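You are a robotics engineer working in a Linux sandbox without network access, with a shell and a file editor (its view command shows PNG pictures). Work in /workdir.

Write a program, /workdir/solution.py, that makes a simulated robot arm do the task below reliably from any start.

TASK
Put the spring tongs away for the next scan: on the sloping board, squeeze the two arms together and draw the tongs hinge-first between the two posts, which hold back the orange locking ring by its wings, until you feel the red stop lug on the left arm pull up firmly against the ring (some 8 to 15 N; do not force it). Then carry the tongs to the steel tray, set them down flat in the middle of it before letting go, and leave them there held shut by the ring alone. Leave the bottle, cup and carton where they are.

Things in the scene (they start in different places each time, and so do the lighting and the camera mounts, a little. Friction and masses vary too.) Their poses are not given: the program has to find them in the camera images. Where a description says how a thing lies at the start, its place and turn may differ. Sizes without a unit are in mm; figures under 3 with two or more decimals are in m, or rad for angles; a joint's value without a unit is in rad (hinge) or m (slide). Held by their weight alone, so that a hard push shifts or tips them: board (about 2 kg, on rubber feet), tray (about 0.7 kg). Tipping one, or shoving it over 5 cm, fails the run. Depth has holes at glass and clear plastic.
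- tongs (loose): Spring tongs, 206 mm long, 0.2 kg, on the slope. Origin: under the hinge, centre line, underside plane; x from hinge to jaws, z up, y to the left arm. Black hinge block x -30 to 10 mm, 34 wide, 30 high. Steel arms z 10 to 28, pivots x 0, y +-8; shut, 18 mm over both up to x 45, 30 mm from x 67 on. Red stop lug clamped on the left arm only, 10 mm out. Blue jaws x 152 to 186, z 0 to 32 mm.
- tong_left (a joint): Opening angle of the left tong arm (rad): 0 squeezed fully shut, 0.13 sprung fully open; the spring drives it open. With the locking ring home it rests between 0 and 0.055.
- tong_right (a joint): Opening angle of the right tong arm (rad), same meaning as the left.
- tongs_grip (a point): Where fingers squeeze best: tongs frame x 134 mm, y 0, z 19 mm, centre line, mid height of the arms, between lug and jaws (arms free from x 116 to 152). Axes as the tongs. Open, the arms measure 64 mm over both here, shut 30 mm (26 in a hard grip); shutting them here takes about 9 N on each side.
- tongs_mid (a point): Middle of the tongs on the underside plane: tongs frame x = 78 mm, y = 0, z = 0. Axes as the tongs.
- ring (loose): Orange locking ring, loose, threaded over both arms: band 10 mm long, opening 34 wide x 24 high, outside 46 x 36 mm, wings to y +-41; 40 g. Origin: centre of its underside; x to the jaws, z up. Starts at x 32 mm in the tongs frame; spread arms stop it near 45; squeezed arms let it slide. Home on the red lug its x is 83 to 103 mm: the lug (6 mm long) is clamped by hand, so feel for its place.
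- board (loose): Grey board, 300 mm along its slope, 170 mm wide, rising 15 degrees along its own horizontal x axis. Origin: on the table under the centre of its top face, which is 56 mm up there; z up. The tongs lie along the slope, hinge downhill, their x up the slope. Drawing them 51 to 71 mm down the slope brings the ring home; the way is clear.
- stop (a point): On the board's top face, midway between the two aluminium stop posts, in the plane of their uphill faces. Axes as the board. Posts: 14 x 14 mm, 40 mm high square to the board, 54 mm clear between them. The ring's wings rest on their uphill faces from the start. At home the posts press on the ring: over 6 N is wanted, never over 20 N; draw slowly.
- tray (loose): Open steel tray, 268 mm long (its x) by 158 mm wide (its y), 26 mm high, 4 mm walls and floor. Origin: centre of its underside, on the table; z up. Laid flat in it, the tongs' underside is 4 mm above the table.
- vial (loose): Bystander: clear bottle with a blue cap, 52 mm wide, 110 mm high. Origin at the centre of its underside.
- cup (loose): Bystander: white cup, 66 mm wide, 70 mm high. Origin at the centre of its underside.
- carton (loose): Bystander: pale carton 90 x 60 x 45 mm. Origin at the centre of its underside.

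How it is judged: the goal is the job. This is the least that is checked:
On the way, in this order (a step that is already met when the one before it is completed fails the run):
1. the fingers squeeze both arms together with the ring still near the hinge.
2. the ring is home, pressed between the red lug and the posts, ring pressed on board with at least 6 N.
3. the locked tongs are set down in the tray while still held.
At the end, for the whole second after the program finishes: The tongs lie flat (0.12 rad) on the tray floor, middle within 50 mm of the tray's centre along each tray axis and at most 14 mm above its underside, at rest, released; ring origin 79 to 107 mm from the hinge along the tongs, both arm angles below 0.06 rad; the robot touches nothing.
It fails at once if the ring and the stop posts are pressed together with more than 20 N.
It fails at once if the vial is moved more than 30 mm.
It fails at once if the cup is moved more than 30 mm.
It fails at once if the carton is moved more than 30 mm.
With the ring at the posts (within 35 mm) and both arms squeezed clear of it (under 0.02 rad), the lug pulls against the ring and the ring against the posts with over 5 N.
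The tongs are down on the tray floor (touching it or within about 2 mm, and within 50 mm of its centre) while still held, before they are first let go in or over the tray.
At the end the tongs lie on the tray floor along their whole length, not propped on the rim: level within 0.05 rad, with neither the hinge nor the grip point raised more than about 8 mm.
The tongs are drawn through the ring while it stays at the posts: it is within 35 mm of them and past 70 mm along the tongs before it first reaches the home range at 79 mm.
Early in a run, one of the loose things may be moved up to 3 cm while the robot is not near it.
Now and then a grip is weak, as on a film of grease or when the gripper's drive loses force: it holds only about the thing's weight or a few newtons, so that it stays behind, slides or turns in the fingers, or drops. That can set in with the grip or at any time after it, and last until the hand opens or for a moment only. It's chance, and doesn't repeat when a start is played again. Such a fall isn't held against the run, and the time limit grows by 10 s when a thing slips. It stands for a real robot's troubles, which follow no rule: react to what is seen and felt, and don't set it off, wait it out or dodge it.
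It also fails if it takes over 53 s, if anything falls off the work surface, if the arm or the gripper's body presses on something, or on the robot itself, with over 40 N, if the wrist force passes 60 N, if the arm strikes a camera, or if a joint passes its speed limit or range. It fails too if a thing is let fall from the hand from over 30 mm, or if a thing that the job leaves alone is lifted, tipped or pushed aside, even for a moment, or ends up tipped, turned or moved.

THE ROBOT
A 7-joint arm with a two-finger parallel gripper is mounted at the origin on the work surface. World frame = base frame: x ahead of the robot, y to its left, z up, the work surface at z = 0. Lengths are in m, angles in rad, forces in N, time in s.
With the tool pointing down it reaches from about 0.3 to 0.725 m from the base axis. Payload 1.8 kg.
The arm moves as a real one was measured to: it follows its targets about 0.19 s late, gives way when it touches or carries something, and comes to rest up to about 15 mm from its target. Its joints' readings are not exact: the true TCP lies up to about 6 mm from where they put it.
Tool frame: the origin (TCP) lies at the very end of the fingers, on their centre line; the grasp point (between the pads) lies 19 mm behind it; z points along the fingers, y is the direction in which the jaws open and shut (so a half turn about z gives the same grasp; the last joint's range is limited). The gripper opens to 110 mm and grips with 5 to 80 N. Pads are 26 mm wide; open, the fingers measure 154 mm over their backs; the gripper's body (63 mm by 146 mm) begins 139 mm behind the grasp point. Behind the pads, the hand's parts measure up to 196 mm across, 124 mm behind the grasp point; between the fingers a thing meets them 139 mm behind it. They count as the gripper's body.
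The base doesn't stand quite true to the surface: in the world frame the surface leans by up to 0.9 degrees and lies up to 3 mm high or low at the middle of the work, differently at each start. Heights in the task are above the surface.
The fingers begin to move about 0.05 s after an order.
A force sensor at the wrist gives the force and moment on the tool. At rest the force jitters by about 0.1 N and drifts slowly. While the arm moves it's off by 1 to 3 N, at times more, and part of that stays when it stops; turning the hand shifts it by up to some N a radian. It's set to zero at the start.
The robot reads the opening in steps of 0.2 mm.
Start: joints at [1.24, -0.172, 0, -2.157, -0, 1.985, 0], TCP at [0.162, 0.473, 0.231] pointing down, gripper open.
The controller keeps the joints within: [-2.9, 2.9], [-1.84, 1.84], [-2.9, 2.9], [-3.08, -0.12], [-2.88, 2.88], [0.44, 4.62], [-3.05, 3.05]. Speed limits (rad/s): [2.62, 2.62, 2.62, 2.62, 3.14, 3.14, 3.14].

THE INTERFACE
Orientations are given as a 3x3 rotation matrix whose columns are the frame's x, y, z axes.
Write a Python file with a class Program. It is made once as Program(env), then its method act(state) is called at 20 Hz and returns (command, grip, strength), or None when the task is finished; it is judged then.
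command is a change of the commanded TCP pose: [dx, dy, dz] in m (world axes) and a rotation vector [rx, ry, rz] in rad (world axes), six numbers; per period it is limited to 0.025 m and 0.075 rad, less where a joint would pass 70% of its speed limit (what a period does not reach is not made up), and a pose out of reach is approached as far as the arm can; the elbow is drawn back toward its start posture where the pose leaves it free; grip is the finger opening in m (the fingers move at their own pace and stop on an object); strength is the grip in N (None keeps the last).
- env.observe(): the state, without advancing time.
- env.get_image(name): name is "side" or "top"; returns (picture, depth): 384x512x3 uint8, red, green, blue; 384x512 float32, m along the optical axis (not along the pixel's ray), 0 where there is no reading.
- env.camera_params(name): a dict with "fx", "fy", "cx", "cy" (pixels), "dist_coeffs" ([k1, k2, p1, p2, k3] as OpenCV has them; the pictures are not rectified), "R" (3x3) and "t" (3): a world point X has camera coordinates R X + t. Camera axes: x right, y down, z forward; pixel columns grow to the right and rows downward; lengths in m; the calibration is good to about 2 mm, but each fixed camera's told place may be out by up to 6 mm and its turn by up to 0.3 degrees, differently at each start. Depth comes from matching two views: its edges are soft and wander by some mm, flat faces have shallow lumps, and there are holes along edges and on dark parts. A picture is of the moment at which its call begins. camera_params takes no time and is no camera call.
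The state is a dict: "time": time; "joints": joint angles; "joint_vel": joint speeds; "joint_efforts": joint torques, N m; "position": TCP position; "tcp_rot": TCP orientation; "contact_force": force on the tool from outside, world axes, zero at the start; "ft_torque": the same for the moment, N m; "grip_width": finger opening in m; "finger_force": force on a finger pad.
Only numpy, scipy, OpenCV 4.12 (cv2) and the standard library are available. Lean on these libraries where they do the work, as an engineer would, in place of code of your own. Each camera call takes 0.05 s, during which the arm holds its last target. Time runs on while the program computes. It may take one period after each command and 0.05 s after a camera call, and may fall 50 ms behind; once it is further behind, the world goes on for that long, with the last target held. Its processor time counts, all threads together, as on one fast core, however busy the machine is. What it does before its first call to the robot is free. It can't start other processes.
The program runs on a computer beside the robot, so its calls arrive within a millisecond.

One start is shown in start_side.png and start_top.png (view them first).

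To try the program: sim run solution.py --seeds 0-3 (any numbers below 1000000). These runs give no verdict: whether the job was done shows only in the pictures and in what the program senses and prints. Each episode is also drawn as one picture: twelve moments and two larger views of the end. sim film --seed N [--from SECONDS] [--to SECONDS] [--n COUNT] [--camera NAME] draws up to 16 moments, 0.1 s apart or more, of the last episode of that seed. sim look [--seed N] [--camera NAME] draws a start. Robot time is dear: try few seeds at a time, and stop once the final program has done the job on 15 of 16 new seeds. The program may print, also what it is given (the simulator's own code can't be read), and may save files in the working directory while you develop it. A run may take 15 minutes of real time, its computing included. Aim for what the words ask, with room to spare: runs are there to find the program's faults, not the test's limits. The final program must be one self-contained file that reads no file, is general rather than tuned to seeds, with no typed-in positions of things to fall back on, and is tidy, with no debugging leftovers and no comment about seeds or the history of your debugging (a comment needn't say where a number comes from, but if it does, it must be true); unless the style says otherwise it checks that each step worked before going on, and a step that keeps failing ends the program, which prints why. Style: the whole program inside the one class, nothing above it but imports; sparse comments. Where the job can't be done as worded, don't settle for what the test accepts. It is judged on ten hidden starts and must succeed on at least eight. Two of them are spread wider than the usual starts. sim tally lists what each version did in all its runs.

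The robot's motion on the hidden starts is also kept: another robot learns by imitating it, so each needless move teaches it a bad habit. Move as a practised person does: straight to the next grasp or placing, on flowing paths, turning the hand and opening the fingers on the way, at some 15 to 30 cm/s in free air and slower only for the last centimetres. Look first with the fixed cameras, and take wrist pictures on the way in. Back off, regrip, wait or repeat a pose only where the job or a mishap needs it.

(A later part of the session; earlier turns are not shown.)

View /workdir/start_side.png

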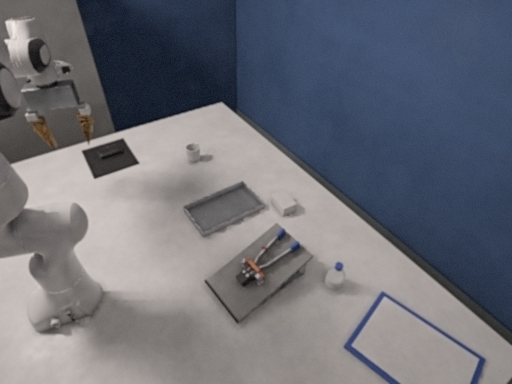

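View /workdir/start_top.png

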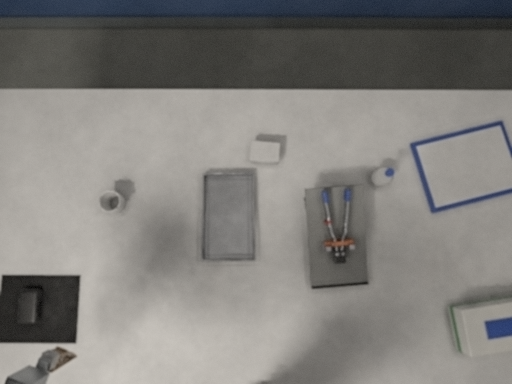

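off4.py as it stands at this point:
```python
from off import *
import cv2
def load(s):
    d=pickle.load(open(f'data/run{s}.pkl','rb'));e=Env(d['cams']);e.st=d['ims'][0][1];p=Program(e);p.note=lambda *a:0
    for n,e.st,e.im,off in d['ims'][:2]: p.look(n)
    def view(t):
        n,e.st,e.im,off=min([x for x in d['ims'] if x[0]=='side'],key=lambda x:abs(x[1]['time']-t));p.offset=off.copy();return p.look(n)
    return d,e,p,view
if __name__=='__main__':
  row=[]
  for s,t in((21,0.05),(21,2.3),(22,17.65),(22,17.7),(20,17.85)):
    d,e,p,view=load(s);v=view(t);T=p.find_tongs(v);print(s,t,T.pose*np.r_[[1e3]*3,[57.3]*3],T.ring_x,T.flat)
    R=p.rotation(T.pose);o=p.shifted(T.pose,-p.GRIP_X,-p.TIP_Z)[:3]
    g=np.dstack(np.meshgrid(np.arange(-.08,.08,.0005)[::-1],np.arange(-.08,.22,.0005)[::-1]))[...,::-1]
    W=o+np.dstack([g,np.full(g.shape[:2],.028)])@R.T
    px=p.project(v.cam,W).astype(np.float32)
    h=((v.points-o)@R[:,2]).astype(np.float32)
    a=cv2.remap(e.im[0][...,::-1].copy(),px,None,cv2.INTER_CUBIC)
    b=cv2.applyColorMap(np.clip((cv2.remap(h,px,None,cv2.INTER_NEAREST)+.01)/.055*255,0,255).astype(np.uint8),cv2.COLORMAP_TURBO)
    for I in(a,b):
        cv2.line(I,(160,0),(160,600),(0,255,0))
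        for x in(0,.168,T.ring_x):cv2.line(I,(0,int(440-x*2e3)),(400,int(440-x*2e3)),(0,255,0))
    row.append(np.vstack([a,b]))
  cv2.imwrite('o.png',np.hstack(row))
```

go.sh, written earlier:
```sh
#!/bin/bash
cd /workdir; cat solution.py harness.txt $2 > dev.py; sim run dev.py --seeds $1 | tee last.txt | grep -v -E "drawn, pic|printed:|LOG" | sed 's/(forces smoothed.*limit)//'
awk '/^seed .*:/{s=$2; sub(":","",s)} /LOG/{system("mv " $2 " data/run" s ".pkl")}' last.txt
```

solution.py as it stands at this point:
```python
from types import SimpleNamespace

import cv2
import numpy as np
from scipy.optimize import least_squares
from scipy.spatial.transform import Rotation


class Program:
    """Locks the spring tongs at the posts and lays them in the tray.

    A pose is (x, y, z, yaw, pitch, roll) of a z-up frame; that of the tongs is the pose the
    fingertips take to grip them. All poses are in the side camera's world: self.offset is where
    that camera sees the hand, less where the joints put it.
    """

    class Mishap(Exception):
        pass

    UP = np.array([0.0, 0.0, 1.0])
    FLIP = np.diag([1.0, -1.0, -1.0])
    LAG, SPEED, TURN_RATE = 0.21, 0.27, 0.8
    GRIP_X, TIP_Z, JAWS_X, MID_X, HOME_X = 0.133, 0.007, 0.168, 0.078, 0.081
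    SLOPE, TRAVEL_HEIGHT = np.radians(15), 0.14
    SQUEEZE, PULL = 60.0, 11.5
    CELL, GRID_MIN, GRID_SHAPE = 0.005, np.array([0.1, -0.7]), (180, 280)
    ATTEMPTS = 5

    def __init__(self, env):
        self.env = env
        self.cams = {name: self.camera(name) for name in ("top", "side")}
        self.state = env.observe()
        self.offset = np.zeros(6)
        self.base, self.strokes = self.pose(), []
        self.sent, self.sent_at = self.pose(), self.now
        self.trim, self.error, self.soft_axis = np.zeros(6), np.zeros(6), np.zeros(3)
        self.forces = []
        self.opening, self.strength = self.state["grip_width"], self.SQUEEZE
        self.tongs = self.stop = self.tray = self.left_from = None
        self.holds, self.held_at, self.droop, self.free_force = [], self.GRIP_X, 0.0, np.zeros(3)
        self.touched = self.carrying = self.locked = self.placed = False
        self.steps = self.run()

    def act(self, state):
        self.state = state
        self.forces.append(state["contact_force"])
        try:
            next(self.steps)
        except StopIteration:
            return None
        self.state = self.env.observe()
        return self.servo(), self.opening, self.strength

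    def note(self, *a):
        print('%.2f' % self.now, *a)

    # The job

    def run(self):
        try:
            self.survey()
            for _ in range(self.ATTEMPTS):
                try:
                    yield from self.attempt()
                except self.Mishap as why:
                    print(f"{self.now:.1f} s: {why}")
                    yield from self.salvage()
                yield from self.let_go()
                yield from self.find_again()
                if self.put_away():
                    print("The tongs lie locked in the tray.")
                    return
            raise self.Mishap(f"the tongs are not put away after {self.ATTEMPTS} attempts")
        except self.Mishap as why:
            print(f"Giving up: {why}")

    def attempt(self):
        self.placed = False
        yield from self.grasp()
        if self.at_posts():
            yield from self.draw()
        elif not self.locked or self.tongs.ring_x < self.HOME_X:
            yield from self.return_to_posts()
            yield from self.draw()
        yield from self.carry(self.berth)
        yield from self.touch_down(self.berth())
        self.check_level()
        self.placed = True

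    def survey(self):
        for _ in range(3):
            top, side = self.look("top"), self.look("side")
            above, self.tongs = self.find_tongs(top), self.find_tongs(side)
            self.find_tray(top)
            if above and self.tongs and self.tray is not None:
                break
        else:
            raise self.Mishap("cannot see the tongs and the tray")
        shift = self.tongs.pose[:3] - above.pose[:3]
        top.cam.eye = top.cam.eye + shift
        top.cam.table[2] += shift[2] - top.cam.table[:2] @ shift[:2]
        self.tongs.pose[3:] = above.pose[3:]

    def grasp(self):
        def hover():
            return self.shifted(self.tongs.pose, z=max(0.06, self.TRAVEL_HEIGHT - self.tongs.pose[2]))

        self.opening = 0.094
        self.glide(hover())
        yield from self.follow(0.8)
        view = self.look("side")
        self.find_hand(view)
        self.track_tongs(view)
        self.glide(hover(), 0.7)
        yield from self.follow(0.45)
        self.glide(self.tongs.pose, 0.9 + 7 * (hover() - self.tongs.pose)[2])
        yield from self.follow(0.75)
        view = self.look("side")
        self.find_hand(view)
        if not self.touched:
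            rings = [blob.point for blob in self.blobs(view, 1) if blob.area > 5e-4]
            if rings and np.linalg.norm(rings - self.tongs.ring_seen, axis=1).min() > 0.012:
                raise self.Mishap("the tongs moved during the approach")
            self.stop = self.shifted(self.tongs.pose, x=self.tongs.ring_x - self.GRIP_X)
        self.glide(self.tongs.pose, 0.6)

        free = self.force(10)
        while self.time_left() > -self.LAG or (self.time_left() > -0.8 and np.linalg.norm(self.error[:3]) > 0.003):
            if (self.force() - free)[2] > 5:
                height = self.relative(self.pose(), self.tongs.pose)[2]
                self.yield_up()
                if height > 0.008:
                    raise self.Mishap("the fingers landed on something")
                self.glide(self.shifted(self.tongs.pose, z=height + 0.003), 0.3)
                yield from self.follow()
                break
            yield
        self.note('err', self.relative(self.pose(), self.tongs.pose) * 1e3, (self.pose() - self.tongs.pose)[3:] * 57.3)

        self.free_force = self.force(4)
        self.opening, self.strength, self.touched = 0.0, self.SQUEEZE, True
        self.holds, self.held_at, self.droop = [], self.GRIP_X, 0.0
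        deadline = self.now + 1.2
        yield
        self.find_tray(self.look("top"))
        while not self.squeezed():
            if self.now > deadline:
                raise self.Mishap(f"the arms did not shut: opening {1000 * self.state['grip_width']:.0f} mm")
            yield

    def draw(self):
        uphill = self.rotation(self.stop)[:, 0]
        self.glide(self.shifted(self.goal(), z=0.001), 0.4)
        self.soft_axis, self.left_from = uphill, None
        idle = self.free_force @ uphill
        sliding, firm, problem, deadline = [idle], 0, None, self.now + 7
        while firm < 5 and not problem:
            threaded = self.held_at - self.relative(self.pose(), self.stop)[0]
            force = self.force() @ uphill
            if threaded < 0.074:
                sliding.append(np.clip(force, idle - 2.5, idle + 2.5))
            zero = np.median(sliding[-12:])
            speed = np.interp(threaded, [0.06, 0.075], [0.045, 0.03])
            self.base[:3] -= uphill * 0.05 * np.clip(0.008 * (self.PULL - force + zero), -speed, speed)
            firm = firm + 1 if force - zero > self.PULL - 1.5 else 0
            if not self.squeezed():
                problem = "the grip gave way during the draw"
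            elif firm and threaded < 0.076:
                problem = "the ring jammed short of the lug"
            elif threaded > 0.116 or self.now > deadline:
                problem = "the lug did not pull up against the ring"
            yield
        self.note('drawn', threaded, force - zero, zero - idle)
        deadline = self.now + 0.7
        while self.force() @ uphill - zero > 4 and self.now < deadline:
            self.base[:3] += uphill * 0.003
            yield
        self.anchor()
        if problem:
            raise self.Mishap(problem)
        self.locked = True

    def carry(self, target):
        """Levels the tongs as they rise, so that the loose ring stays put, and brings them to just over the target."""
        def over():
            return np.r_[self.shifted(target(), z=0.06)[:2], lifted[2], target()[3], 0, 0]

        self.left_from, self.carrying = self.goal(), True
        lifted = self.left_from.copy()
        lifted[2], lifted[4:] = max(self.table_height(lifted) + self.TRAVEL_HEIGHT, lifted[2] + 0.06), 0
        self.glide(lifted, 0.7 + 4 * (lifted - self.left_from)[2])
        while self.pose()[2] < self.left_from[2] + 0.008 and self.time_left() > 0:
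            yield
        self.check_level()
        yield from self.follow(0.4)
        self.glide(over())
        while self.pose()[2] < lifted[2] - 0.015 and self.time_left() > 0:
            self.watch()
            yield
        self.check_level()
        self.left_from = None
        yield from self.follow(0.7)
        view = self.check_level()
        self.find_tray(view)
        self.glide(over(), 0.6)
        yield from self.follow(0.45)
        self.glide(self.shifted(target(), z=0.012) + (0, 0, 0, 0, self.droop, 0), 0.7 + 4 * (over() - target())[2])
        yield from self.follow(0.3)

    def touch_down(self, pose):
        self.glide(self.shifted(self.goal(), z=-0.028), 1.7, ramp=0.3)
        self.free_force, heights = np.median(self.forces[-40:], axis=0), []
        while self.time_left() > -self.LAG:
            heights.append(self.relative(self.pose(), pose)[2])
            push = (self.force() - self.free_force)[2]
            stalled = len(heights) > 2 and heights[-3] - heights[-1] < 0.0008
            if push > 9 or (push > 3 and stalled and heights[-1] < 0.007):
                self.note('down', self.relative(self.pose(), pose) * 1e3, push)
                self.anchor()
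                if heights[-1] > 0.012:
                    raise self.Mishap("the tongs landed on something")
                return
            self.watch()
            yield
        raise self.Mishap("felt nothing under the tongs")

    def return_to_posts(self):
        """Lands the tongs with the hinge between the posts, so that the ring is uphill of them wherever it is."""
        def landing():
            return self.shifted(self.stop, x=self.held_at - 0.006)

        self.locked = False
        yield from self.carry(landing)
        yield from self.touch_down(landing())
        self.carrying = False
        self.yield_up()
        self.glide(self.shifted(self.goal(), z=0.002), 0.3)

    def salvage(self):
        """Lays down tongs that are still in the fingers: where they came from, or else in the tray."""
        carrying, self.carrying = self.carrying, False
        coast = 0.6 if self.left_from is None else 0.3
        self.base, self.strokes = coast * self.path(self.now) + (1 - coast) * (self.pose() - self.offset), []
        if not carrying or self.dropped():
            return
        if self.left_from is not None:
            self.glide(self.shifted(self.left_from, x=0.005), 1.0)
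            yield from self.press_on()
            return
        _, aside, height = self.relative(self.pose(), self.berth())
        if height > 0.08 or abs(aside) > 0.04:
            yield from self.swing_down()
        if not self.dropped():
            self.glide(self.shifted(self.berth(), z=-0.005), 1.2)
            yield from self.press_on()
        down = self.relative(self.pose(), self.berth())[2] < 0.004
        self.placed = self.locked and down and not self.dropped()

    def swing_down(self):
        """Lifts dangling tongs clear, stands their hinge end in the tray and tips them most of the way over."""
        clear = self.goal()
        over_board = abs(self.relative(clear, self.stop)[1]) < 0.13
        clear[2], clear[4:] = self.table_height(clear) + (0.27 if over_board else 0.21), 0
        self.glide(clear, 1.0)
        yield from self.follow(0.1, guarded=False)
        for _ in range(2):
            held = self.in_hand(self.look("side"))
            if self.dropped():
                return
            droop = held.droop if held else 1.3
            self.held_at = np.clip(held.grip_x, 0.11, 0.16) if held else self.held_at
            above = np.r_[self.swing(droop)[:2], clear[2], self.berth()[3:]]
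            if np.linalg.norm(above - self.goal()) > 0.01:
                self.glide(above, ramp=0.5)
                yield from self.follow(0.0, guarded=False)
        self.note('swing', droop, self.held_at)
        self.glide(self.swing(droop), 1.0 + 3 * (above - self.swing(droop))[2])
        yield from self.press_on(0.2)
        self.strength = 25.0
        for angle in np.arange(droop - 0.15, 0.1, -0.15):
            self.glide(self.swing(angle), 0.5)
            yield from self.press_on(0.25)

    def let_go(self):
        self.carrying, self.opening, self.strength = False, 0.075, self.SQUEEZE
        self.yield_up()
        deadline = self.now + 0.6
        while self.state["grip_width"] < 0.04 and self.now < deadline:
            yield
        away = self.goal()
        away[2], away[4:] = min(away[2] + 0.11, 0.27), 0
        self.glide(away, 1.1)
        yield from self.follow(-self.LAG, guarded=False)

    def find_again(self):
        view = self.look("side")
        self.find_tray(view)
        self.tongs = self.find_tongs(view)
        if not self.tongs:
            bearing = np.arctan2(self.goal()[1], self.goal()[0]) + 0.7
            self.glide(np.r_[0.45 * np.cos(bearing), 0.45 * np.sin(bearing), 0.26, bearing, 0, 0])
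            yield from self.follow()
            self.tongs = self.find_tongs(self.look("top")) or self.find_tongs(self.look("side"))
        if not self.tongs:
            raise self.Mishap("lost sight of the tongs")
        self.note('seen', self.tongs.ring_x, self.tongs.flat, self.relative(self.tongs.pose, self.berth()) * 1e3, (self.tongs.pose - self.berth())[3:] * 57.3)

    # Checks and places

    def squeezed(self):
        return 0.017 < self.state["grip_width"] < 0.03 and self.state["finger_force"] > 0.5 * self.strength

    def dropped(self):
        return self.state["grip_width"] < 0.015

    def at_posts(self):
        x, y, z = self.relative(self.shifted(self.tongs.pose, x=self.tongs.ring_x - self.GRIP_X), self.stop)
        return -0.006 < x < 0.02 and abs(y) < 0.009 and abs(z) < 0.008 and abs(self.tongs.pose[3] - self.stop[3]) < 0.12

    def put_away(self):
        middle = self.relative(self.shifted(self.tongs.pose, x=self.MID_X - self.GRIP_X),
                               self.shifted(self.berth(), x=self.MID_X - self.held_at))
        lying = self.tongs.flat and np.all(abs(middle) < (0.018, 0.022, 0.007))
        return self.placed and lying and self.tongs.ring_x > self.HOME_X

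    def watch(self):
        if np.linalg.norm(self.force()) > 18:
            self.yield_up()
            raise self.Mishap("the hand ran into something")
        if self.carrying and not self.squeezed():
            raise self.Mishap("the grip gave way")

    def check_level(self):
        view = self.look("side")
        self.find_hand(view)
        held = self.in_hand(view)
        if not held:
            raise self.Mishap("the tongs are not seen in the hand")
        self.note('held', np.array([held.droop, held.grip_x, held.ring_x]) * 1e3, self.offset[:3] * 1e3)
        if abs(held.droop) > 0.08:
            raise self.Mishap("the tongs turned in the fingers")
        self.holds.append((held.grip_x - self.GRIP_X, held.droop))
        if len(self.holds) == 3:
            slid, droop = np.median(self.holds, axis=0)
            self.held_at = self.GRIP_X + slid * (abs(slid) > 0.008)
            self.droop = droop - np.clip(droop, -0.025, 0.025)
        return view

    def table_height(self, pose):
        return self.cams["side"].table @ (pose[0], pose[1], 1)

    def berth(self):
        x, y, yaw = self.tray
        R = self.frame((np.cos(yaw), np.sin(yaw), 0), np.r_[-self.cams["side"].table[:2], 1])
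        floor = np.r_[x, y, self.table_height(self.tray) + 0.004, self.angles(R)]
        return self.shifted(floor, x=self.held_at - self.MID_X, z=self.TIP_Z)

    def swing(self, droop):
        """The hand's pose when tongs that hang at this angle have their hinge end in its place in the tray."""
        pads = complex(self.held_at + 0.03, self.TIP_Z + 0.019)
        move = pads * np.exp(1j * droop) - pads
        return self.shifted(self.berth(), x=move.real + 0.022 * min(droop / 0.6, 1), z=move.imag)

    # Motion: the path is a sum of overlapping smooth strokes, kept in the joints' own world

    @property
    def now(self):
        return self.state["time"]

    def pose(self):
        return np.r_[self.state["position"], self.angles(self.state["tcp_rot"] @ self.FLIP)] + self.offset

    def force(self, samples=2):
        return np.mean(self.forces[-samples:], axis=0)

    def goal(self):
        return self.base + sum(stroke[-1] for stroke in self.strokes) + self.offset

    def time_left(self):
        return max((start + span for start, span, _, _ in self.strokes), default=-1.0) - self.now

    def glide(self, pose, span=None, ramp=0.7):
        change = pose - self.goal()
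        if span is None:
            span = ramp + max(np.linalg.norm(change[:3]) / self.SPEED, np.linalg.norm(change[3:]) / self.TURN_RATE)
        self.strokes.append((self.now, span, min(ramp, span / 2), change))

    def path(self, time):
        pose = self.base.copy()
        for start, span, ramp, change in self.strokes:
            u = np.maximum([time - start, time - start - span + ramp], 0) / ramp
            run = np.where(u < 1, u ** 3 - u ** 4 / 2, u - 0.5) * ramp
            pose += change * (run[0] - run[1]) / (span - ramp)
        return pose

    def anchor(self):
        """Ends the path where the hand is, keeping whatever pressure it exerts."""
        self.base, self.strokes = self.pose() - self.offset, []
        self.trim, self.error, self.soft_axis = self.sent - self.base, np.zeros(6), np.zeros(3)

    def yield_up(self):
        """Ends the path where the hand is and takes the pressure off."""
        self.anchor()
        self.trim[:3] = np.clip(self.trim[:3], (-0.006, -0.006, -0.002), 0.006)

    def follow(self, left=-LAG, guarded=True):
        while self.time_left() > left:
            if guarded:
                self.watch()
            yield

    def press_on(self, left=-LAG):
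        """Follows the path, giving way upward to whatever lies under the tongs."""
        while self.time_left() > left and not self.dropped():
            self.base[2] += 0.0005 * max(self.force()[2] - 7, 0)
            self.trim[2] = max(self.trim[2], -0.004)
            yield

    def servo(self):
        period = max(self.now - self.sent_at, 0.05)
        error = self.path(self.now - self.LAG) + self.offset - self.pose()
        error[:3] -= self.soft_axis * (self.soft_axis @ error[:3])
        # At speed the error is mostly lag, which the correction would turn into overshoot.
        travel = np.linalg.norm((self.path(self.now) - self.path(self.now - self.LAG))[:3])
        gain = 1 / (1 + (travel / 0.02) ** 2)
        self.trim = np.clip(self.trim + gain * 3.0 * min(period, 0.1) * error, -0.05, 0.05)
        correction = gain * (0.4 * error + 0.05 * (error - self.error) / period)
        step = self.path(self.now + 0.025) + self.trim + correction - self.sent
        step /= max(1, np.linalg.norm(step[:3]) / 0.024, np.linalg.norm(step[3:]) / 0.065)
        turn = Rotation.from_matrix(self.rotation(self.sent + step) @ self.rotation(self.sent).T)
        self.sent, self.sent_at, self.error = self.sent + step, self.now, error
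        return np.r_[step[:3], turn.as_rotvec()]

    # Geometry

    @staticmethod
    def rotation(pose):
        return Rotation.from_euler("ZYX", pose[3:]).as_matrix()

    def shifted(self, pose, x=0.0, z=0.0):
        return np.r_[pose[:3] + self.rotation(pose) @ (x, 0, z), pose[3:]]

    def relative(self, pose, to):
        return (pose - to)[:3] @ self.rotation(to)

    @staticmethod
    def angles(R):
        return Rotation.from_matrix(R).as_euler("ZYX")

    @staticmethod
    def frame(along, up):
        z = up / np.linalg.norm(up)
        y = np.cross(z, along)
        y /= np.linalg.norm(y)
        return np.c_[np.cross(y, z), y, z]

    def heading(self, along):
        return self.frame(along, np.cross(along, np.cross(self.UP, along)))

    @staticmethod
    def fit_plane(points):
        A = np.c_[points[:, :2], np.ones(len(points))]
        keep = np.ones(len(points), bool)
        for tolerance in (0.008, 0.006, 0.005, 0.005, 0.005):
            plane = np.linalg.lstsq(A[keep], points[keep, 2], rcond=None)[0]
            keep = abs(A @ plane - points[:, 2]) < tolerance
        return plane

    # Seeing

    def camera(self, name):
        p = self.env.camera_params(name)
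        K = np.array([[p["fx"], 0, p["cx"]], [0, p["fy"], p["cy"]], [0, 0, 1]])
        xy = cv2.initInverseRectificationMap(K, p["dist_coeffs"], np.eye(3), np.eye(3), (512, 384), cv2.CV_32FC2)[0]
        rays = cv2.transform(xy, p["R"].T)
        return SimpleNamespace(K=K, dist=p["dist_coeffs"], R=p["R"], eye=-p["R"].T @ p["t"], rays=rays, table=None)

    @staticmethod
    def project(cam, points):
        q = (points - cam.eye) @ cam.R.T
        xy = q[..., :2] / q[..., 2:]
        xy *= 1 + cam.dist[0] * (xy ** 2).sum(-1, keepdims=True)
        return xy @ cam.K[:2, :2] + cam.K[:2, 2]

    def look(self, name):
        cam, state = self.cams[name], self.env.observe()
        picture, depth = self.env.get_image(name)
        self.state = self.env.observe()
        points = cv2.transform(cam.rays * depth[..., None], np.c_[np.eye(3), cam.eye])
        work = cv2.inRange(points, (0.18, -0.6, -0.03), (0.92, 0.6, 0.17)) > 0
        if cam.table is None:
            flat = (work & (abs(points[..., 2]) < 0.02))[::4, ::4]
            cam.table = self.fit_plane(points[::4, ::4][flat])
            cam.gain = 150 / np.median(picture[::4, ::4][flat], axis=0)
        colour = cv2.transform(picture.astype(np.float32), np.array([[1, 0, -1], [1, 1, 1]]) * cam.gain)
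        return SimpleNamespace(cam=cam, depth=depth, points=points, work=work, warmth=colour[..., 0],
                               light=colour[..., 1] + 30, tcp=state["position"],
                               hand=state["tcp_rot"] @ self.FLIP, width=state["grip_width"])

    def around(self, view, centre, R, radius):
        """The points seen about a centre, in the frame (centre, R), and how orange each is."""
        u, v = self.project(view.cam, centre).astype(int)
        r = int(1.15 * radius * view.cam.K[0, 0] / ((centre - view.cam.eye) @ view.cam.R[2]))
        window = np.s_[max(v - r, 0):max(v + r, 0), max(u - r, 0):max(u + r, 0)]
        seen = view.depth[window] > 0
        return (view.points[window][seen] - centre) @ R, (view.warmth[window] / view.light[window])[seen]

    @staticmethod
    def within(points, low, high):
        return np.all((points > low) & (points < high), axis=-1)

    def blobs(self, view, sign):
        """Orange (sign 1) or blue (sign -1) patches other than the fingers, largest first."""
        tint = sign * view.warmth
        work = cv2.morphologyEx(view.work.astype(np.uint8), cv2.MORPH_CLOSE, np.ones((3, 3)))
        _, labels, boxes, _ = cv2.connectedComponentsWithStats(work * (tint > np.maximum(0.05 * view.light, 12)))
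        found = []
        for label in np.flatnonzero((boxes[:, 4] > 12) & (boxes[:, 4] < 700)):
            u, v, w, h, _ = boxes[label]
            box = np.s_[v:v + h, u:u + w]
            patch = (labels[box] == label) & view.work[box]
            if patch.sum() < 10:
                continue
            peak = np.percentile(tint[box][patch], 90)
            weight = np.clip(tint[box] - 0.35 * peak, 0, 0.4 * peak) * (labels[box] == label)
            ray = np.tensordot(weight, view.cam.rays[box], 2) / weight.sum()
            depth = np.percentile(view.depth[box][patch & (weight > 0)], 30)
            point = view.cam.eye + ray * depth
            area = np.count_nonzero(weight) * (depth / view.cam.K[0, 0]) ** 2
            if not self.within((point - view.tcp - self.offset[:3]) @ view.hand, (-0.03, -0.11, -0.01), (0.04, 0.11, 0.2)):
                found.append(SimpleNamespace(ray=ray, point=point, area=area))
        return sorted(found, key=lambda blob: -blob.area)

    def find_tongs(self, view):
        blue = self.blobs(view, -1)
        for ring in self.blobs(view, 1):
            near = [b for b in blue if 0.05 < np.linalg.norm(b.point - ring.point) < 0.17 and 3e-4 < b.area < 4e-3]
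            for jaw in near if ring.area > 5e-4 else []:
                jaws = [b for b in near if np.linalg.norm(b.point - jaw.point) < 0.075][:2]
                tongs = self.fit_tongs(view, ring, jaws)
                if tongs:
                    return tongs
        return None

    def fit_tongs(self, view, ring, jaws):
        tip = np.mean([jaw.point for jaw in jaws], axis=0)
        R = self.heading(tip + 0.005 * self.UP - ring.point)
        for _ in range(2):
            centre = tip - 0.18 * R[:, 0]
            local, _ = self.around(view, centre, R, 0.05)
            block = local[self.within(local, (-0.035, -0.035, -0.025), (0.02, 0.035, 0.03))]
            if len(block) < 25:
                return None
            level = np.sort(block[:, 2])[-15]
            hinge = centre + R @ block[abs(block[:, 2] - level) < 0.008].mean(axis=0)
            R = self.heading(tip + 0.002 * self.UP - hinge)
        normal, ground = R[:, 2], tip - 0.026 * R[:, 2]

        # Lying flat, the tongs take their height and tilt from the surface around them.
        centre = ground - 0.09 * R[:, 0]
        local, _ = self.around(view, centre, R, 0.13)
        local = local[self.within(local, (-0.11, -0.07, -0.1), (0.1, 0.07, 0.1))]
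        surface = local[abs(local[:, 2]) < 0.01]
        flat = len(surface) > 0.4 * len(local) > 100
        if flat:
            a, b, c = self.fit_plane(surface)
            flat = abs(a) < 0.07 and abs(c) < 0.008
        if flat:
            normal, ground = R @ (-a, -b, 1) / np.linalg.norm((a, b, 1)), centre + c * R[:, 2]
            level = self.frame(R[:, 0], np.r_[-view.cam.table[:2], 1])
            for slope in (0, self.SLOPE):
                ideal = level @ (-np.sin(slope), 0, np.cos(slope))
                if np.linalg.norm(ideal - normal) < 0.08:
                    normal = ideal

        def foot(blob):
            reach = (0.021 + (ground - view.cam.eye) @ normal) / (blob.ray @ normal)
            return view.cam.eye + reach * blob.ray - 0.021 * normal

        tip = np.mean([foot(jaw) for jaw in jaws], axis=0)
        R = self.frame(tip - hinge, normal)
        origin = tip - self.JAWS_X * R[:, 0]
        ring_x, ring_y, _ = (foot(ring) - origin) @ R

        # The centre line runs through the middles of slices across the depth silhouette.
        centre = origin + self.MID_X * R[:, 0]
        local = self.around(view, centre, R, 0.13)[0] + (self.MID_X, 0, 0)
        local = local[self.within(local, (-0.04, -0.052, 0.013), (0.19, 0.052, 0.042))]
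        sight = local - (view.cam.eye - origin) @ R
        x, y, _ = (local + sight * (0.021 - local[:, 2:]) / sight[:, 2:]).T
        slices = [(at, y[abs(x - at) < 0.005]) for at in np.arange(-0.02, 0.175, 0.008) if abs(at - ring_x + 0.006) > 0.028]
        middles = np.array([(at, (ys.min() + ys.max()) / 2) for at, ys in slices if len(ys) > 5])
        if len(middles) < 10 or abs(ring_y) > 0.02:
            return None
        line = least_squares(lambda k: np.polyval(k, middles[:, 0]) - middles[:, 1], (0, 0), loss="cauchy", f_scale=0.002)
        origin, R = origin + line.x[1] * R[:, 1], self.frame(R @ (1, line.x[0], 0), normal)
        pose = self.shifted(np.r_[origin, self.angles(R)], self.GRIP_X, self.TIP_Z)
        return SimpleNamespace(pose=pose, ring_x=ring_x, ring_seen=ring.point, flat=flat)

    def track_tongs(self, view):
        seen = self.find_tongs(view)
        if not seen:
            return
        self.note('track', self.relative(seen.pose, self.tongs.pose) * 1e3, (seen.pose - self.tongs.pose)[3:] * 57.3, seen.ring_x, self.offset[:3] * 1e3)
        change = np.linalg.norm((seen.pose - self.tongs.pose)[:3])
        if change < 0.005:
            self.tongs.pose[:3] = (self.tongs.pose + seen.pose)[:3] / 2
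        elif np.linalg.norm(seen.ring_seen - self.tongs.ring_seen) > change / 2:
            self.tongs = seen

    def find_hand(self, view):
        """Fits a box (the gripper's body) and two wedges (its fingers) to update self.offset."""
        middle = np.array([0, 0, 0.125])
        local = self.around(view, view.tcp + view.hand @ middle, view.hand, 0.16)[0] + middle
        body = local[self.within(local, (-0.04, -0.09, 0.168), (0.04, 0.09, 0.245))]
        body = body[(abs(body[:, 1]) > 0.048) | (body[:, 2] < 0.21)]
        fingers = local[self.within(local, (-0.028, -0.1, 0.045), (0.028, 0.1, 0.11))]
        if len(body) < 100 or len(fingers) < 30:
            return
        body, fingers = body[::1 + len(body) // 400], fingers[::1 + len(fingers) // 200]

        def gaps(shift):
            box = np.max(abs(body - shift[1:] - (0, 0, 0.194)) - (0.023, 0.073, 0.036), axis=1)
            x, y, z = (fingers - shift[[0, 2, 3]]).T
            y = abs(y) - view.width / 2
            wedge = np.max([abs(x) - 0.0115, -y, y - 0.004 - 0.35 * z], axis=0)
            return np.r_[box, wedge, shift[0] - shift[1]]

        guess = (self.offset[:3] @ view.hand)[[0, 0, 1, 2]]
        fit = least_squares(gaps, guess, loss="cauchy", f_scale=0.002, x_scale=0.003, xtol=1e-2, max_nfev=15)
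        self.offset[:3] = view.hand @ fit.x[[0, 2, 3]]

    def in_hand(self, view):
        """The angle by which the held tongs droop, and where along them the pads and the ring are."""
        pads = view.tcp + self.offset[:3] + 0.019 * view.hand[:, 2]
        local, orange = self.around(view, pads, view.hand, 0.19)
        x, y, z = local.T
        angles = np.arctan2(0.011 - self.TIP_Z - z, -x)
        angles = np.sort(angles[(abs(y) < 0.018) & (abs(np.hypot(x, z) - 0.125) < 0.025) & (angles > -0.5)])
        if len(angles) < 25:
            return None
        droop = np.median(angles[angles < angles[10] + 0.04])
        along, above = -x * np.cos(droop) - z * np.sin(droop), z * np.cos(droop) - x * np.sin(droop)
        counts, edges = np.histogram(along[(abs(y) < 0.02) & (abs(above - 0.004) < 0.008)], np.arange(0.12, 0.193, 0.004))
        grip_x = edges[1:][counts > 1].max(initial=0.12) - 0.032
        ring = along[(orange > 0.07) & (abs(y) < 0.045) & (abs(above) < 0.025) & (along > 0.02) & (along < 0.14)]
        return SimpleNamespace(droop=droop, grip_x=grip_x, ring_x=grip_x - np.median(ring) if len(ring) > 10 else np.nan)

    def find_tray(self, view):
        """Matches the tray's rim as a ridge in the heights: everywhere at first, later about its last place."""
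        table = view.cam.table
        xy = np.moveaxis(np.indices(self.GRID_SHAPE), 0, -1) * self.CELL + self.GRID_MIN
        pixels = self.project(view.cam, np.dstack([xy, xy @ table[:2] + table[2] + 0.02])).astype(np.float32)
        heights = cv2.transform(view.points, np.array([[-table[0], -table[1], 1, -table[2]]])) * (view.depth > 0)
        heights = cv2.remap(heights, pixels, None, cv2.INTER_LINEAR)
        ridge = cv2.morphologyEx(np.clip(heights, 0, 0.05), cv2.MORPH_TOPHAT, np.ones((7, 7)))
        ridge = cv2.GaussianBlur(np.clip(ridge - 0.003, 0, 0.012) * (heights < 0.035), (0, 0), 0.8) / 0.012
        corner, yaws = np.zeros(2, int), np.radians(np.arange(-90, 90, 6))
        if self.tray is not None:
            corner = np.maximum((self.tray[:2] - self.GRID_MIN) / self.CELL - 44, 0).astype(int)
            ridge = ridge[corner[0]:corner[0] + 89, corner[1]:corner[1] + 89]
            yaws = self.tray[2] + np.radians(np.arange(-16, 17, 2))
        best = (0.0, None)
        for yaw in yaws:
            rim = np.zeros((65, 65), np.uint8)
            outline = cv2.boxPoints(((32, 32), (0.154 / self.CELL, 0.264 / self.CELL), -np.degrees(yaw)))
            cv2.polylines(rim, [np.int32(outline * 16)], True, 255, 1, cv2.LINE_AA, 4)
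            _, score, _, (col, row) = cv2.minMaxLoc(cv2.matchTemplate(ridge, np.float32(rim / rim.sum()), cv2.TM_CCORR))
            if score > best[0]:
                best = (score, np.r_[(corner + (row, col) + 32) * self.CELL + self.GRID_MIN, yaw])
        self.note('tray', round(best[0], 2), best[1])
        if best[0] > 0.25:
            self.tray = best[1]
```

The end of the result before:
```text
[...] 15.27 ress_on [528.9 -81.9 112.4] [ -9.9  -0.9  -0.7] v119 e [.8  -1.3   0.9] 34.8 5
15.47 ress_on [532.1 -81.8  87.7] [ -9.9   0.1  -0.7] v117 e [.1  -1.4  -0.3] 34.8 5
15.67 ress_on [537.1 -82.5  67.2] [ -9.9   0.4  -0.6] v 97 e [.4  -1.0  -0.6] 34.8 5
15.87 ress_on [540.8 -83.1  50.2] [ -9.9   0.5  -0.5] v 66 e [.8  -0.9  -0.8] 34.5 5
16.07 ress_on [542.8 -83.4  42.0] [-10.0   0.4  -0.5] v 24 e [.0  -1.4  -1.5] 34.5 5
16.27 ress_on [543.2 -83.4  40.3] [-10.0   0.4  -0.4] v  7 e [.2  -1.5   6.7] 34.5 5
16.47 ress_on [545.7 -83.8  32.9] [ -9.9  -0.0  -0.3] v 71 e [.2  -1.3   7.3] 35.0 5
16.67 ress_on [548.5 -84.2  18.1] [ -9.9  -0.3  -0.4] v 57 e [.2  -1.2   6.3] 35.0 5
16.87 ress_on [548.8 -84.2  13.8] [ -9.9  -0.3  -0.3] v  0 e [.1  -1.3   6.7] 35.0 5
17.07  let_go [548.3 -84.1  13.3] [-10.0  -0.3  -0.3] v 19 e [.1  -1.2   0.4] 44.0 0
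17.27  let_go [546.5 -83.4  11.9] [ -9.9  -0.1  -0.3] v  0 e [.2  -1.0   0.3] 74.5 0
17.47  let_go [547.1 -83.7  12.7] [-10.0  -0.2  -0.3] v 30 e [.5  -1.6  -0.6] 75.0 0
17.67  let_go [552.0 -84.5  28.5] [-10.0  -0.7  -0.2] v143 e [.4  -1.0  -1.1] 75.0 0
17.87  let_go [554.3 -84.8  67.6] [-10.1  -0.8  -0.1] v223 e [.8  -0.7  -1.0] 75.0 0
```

```bash
cd /workdir; cat > off6.py <<'E'
from off4 import *
import glob,re
for s in sorted(int(re.findall(r'\d+',f)[0]) for f in glob.glob('data/run*.pkl')):
    d,e,p,view=load(s);o=[]
    for n,e.st,e.im,off in d['ims'][:2]:
        v=p.look(n);T=p.find_tongs(v);p.find_tray(v)
        L=(v.points-p.shifted(T.pose,-p.GRIP_X,-p.TIP_Z)[:3])@p.rotation(T.pose)
        b=-v.warmth/np.maximum(.05*v.light,12)
        J=[np.sort(b[p.within(L,(.145,a,.005),(.19,c,.04))])[-13] for a,c in((0,.05),(-.05,0))]
        r=np.sort(-b[p.within(L,(.02,-.04,.005),(.05,.04,.04))])[-40]
        B=b[p.within(L,(-.09,-.08,-.006),(.0,.08,.006))]
        t=np.r_[p.tray[:2],0,p.tray[2],0,0];M=(v.points-t[:3])@p.rotation(t);Tr=b[p.within(M,(-.12,-.06,-.02),(.12,.06,.02))]
        o+=[*J,r,np.median(B),np.percentile(B,99),np.median(Tr),np.percentile(Tr,99)]
    print('%2d'%s,np.array(o[:7]),np.array(o[7:]))
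E
python3 off6.py
```

```text
 0 [2.9 2.9 2.5 0.4 0.5 0.4 0.4] [3.2 3.4 1.7 0.4 0.5 0.5 0.5]
 1 [ 3.5  3.6  3.4 -0.   0.   0.2  0.3] [ 3.6  3.6  3.3 -0.   0.1  0.4  0.6]
 2 [3.2 3.  3.2 0.1 0.2 0.1 0.2] [2.3 2.3 2.1 0.  0.1 0.1 0.2]
 3 [3.4 3.5 3.2 0.4 0.5 0.2 0.3] [2.7 2.7 2.8 0.4 0.5 0.3 0.3]
 4 [3.1 3.1 2.9 0.4 0.4 0.4 0.4] [2.9 3.2 2.  0.3 0.4 0.3 0.4]
 5 [3.4 3.5 3.3 0.2 0.3 0.3 0.3] [3.5 3.1 2.4 0.2 0.3 0.4 0.5]
 6 [2.3 1.8 2.5 0.  0.1 0.1 0.1] [2.9 3.  2.3 0.1 0.2 0.1 0.2]
 7 [3.6 4.1 3.5 0.3 0.3 0.2 0.2] [2.8 2.8 2.8 0.3 0.4 0.3 0.4]
 8 [3.6 3.1 3.4 0.5 0.5 0.6 0.6] [2.9 2.9 1.7 0.4 0.5 0.5 0.6]
 9 [3.2 3.1 3.4 0.1 0.2 0.5 0.5] [2.2 2.4 2.  0.2 0.2 0.5 0.5]
10 [2.7 2.4 2.2 0.3 0.4 0.6 0.6] [1.9 1.8 1.8 0.4 0.4 0.6 0.6]
11 [3.9 3.3 3.3 0.2 0.3 0.3 0.4] [3.4 3.3 1.8 0.2 0.2 0.3 0.3]
12 [3.3 3.6 3.5 0.3 0.3 0.2 0.2] [4.7 4.9 3.2 0.2 0.3 0.2 0.3]
13 [2.8 3.1 2.9 0.2 0.3 0.2 0.2] [3.1 3.  2.2 0.2 0.2 0.2 0.2]
20 [2.8 2.  2.  0.3 0.4 0.5 0.6] [4.7 4.6 2.8 0.4 0.4 0.6 0.7]
21 [1.8 2.  2.5 0.2 0.3 0.3 0.4] [2.5 2.7 2.5 0.3 0.4 0.4 0.5]
22 [3.4 3.6 3.2 0.4 0.4 0.4 0.5] [2.1 2.2 1.9 0.3 0.4 0.5 0.5]
23 [3.7 3.4 3.2 0.3 0.4 0.5 0.5] [4.5 3.7 2.1 0.3 0.4 0.5 0.5]
24 [2.2 2.3 3.3 0.2 0.3 0.2 0.3] [3.  2.5 2.3 0.3 0.4 0.3 0.3]
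25 [2.4 2.  2.8 0.2 0.2 0.3 0.3] [3.  3.1 2.3 0.2 0.3 0.3 0.3]
26 [2.4 1.8 2.4 0.  0.1 0.2 0.3] [2.9 2.6 2.2 0.1 0.1 0.3 0.3]
27 [3.5 3.5 3.3 0.3 0.3 0.4 0.4] [3.7 3.4 2.7 0.3 0.3 0.4 0.5]
28 [4.1 3.7 3.7 0.3 0.4 0.4 0.4] [4.9 4.1 2.5 0.3 0.4 0.4 0.4]
```

```bash
cd /workdir; python3 - <<'E'
import re
s=open('solution.py').read()
def rep(a,b):
    global s
    assert s.count(a)==1,a
    s=s.replace(a,b)
rep("    def note(self, *a):\n        print('%.2f' % self.now, *a)\n\n","")
s=re.sub(r" *self\.note\(.*\n","",s)
rep(s[s.index("    def survey"):s.index("    def grasp")],'''    def survey(self):
        for _ in range(3):
            top, side = self.look("top"), self.look("side")
            above, aside = self.find_tongs(top), self.find_tongs(side)
            self.tongs = aside or above
            self.find_tray(top)
            if self.tray is None:
                self.find_tray(side)
            if self.tongs and self.tray is not None:
                break
        else:
            raise self.Mishap("cannot see the tongs and the tray")
        if above and aside:
            shift = (aside.pose - above.pose)[:3]
            top.cam.eye += shift
            top.cam.table[2] += shift[2] - top.cam.table[:2] @ shift[:2]
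            self.tongs.pose[3:] = above.pose[3:]

''')
rep(s[s.index("    def find_tongs"):s.index("    def fit_tongs")],'''    def find_tongs(self, view):
        for threshold in (0.05, 0.075, 0.035):
            blue = [blob for blob in self.blobs(view, -1, threshold) if blob.area > 3e-4]
            for ring in self.rings(view, threshold):
                near = [blob for blob in blue if 0.05 < np.linalg.norm(blob.point - ring.point) < 0.17]
                for first in near:
                    jaws = [blob for blob in near if np.linalg.norm(blob.point - first.point) < 0.075][:2]
                    tongs = self.fit_tongs(view, ring, jaws)
                    if tongs:
                        return tongs
        return None

''')
rep("    def find_tongs(self, view):",'''    def rings(self, view, threshold=0.05):
        return [blob for blob in self.blobs(view, 1, threshold) if blob.area > 5e-4]

    def find_tongs(self, view):''')
rep("def blobs(self, view, sign):","def blobs(self, view, sign, threshold):")
rep('''        _, labels, boxes, _ = cv2.connectedComponentsWithStats(work * (tint > np.maximum(0.05 * view.light, 12)))
''','''        _, labels, boxes, _ = cv2.connectedComponentsWithStats(work * (tint > threshold * np.maximum(view.light, 240)))
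''')
rep('''            if not self.within((point - view.tcp - self.offset[:3]) @ view.hand, (-0.03, -0.11, -0.01), (0.04, 0.11, 0.2)):
''','''            in_hand = (point - view.tcp - self.offset[:3]) @ view.hand
            if area < 0.004 and not self.within(in_hand, (-0.03, -0.11, -0.01), (0.04, 0.11, 0.2)):
''')
rep("[blob.point for blob in self.blobs(view, 1) if blob.area > 5e-4]","[blob.point for blob in self.rings(view)]")
rep('''            if len(block) < 25:
                return None
''','''            if len(block) < 25:
                break
''')
rep("        R = self.heading(tip + 0.005 * self.UP - ring.point)\n","        R = self.heading(tip + 0.005 * self.UP - ring.point)\n        hinge = ring.point\n")
rep("if abs(held.droop) > 0.08:","if abs(held.droop) > 0.115:")
rep("np.clip(droop, -0.025, 0.025)","np.clip(droop, -0.035, 0.035)")
rep("self.carrying, self.opening, self.strength = False, 0.075, self.SQUEEZE","self.carrying, self.strength = False, self.SQUEEZE\n        self.opening = 0.07 if self.placed else 0.09")
rep("        self.locked = True\n","        self.locked = True\n        print(f\"{self.now:.1f} s: ring home at {1000 * threaded:.0f} mm with {force - zero:.1f} N\")\n")
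rep(s[s.index("    def in_hand"):s.index("    def find_tray")],'''    def in_hand(self, view):
        """The angle by which the held tongs droop, and where along them the pads are."""
        pads = view.tcp + self.offset[:3] + self.PADS * view.hand[:, 2]
        x, y, z = self.around(view, pads, view.hand, 0.2).T
        angles = np.arctan2(0.03 - self.PADS - self.TIP_Z - z, -x)
        angles = np.sort(angles[(abs(y) < 0.018) & (abs(np.hypot(x, z) - 0.125) < 0.025) & (angles > -0.5)])
        if len(angles) < 25:
            return None
        droop = np.median(angles[angles < angles[10] + 0.04])
        along, above = -x * np.cos(droop) - z * np.sin(droop), z * np.cos(droop) - x * np.sin(droop)
        top = along[(abs(y) < 0.02) & (abs(above - 0.004) < 0.008)]
        counts, edges = np.histogram(top, np.arange(0.12, 0.193, 0.004))
        return SimpleNamespace(droop=droop, grip_x=edges[1:][counts > 1].max(initial=0.12) - 0.032)

''')
rep('''frame (centre, R), and how orange each is."""''','''frame (centre, R)."""''')
rep('''        seen = view.depth[window] > 0
        return (view.points[window][seen] - centre) @ R, (view.warmth[window] / view.light[window])[seen]
''','''        return (view.points[window][view.depth[window] > 0] - centre) @ R
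''')
s=s.replace("local, _ = self.around","local = self.around").replace(", 0.13)[0] +",", 0.13) +").replace(", 0.16)[0] +",", 0.16) +")
rep("self.TIP_Z + 0.019","self.TIP_Z + self.PADS")
rep('''    GRIP_X, TIP_Z, JAWS_X, MID_X, HOME_X = 0.133, 0.007, 0.168, 0.078, 0.081
    SLOPE, TRAVEL_HEIGHT = np.radians(15), 0.14
''','''    GRIP_X, JAWS_X, MID_X, HOME_X = 0.133, 0.168, 0.078, 0.081
    TIP_Z, PADS, TRAVEL_HEIGHT = 0.007, 0.019, 0.14
    SLOPE = np.radians(15)
''')
rep(s[s.index("        middle = self.relative(self.shifted(self.tongs.pose"):s.index("        lying = ")],'''        middle = self.relative(self.shifted(self.tongs.pose, x=self.MID_X - self.GRIP_X),
                               self.shifted(self.berth(), x=self.MID_X - self.held_at))
''')
open('solution.py','w').write(s)
E
cat >> harness.txt <<'E'
    def note(s, *a): print('  . %.2f' % s.now, *a)
    def in_hand(s, v):
        h = super().in_hand(v); s.hl = getattr(s, 'hl', []) + [h and '%.3f/%.0f' % (h.droop, h.grip_x * 1e3)]; return h
    def touch_down(s, p):
        yield from super().touch_down(p)
        s.note('down', (s.relative(s.pose(), p) * 1e3).round(1), (s.force() - s.free_force).round(1), *s.hl); s.hl = []
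    def find_again(s):
        yield from super().find_again()
        s.note('seen %.1f' % (s.tongs.ring_x * 1e3), s.tongs.flat, (s.relative(s.tongs.pose, s.berth()) * 1e3).round(1), ((s.tongs.pose - s.berth())[3:] * 57.3).round(1), s.tray)
E
awk 'length>120{print FILENAME": "FNR" "length}' solution.py; ./go.sh 100-111
```

```text
solution.py: 594 124
solution.py: 598 122
seed 100: ran (15.26 s, 0.11 s of it while the program computed)
  peaks : {'wrist_N': 11.78, 'joint_speed': 0.37}
    7.8 s: ring home at 92 mm with 10.6 N
      . 12.26 down [2.3 0.5 0.8] [1.  0.2 5.7] 0.013/132 0.016/132 0.016/136
      . 13.86 seen 92.8 True [ 2.6  3.5 -0.3] [ 1.5 -0.   0. ] [ 0.685 -0.195  0.244]
    The tongs lie locked in the tray.
seed 101: ran (15.85 s)
  peaks : {'wrist_N': 12.59, 'joint_speed': 0.37}
    8.6 s: ring home at 89 mm with 10.8 N
      . 12.85 down [ 0.5 -0.6 -2.3] [-0.9  0.1  5.6] 0.022/136 0.011/136 0.004/136
      . 14.45 seen 89.4 True [ 1.2 -0.4  1.1] [ 1.8  0.  -0. ] [ 0.47   0.215 -0.07 ]
    The tongs lie locked in the tray.
seed 102: ran (15.8 s)
  peaks : {'wrist_N': 12.07, 'joint_speed': 0.31}
    7.8 s: ring home at 98 mm with 10.7 N
      . 12.80 down [ 0.9  2.2 -1.8] [-1.7  0.7  8.8] 0.029/132 0.000/128 0.002/132
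      . 14.40 seen 98.7 True [ 1.9  1.8 -0.4] [-0.  0.  0.] [ 0.445 -0.3    0.035]
    The tongs lie locked in the tray.
seed 103: ran (15.5 s, 0.1 s of it while the program computed)
  peaks : {'wrist_N': 11.21, 'joint_speed': 0.34}
    8.4 s: ring home at 94 mm with 10.4 N
      . 12.50 down [-1.2 -0.9 -2.2] [-2.1 -0.2  4.8] -0.009/140 -0.011/140 -0.018/140
      . 14.10 seen 93.8 True [-7.2 -8.4  0.8] [-1.7  0.   0. ] [0.545 0.185 0.105]
    The tongs lie locked in the tray.
seed 104: ran (14.9 s, 0.05 s of it while the program computed)
  peaks : {'wrist_N': 12.99, 'joint_speed': 0.33}
    7.7 s: ring home at 92 mm with 10.4 N
      . 11.90 down [ 0.3  1.6 -1.1] [-2.6  0.6  7. ] 0.003/132 -0.005/132 -0.010/132
      . 13.50 seen 95.3 True [-1.8  4.5 -0.3] [ 0.2 -0.   0. ] [ 0.475 -0.225 -0.035]
    The tongs lie locked in the tray.
seed 105: ran (14.9 s, 0.05 s of it while the program computed)
  peaks : {'wrist_N': 13.12, 'joint_speed': 0.34}
    7.8 s: ring home at 99 mm with 10.5 N
      . 11.90 down [-0.1  0.8 -1.1] [-1.5  0.2  5.4] 0.004/132 0.018/132 0.004/136
      . 13.50 seen 99.5 True [0.5 4.7 0.3] [1. 0. 0.] [ 0.455 -0.155  0.035]
    The tongs lie locked in the tray.
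seed 106: ran (15.6 s, 0.05 s of it while the program computed)
  peaks : {'wrist_N': 12.74, 'joint_speed': 0.36}
    8.6 s: ring home at 94 mm with 10.4 N
      . 12.60 down [ 1.7 -0.1  1.3] [-0.7  0.1  3.4] 0.013/136 0.008/136 0.015/136
      . 14.20 seen 95.4 True [ 2.4 -1.8  0.7] [ 1.2 -0.  -0. ] [ 0.605  0.19  -0.209]
    The tongs lie locked in the tray.
seed 107: ran (15.8 s, 0.05 s of it while the program computed)
  peaks : {'wrist_N': 12.38, 'joint_speed': 0.35}
    8.3 s: ring home at 103 mm with 10.2 N
      . 12.80 down [ 2.6  0.7 -0.9] [-0.3  0.7  6.2] 0.018/132 0.011/132 0.010/132
      . 14.40 seen 101.7 True [7.1 2.  0.1] [1.5 0.  0. ] [ 0.56  -0.305  0.279]
    The tongs lie locked in the tray.
seed 108: ran (15.3 s, 0.05 s of it while the program computed)
  peaks : {'wrist_N': 12.82, 'joint_speed': 0.34}
    7.7 s: ring home at 98 mm with 10.7 N
      . 12.30 down [0.9 1.2 0.8] [-2.6  0.3  9.5] 0.031/136 0.007/136 0.028/136
      . 13.90 seen 97.7 True [ 4.5  5.2 -0.7] [ 1.5 -0.  -0. ] [ 0.51  -0.23   0.244]
    The tongs lie locked in the tray.
seed 109: ran (16.55 s)
  peaks : {'wrist_N': 12.2, 'joint_speed': 0.36}
    9.1 s: ring home at 93 mm with 11.2 N
      . 13.55 down [ 0.1 -1.6 -1.4] [-0.9 -0.6  5.2] 0.001/136 -0.005/136 0.006/136
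      . 15.15 seen 96.7 True [-4.7 -2.4  0.5] [-0.5 -0.   0. ] [0.61  0.155 0.   ]
    The tongs lie locked in the tray.
seed 110: ran (15.7 s, 0.05 s of it while the program computed)
  peaks : {'wrist_N': 11.67, 'joint_speed': 0.37}
    8.6 s: ring home at 89 mm with 10.4 N
      . 12.70 down [ 0.  -1.1  1.9] [-1.9 -0.8  5.4] 0.021/136 0.009/136 0.022/136
      . 14.30 seen 92.3 True [-4.1 -1.7  0.7] [-1.1 -0.   0. ] [0.535 0.25  0.14 ]
    The tongs lie locked in the tray.
seed 111: ran (14.35 s, 0.05 s of it while the program computed)
  peaks : {'wrist_N': 12.3, 'joint_speed': 0.35}
    7.4 s: ring home at 86 mm with 10.5 N
      . 11.35 down [ 0.   0.4 -1.1] [-0.7  0.5  5.9] 0.017/132 0.019/132 0.016/136
      . 12.95 seen 85.9 True [1.  1.5 0.4] [ 0.2  0.  -0. ] [ 0.455 -0.125  0.279]
    The tongs lie locked in the tray.
12 run
```

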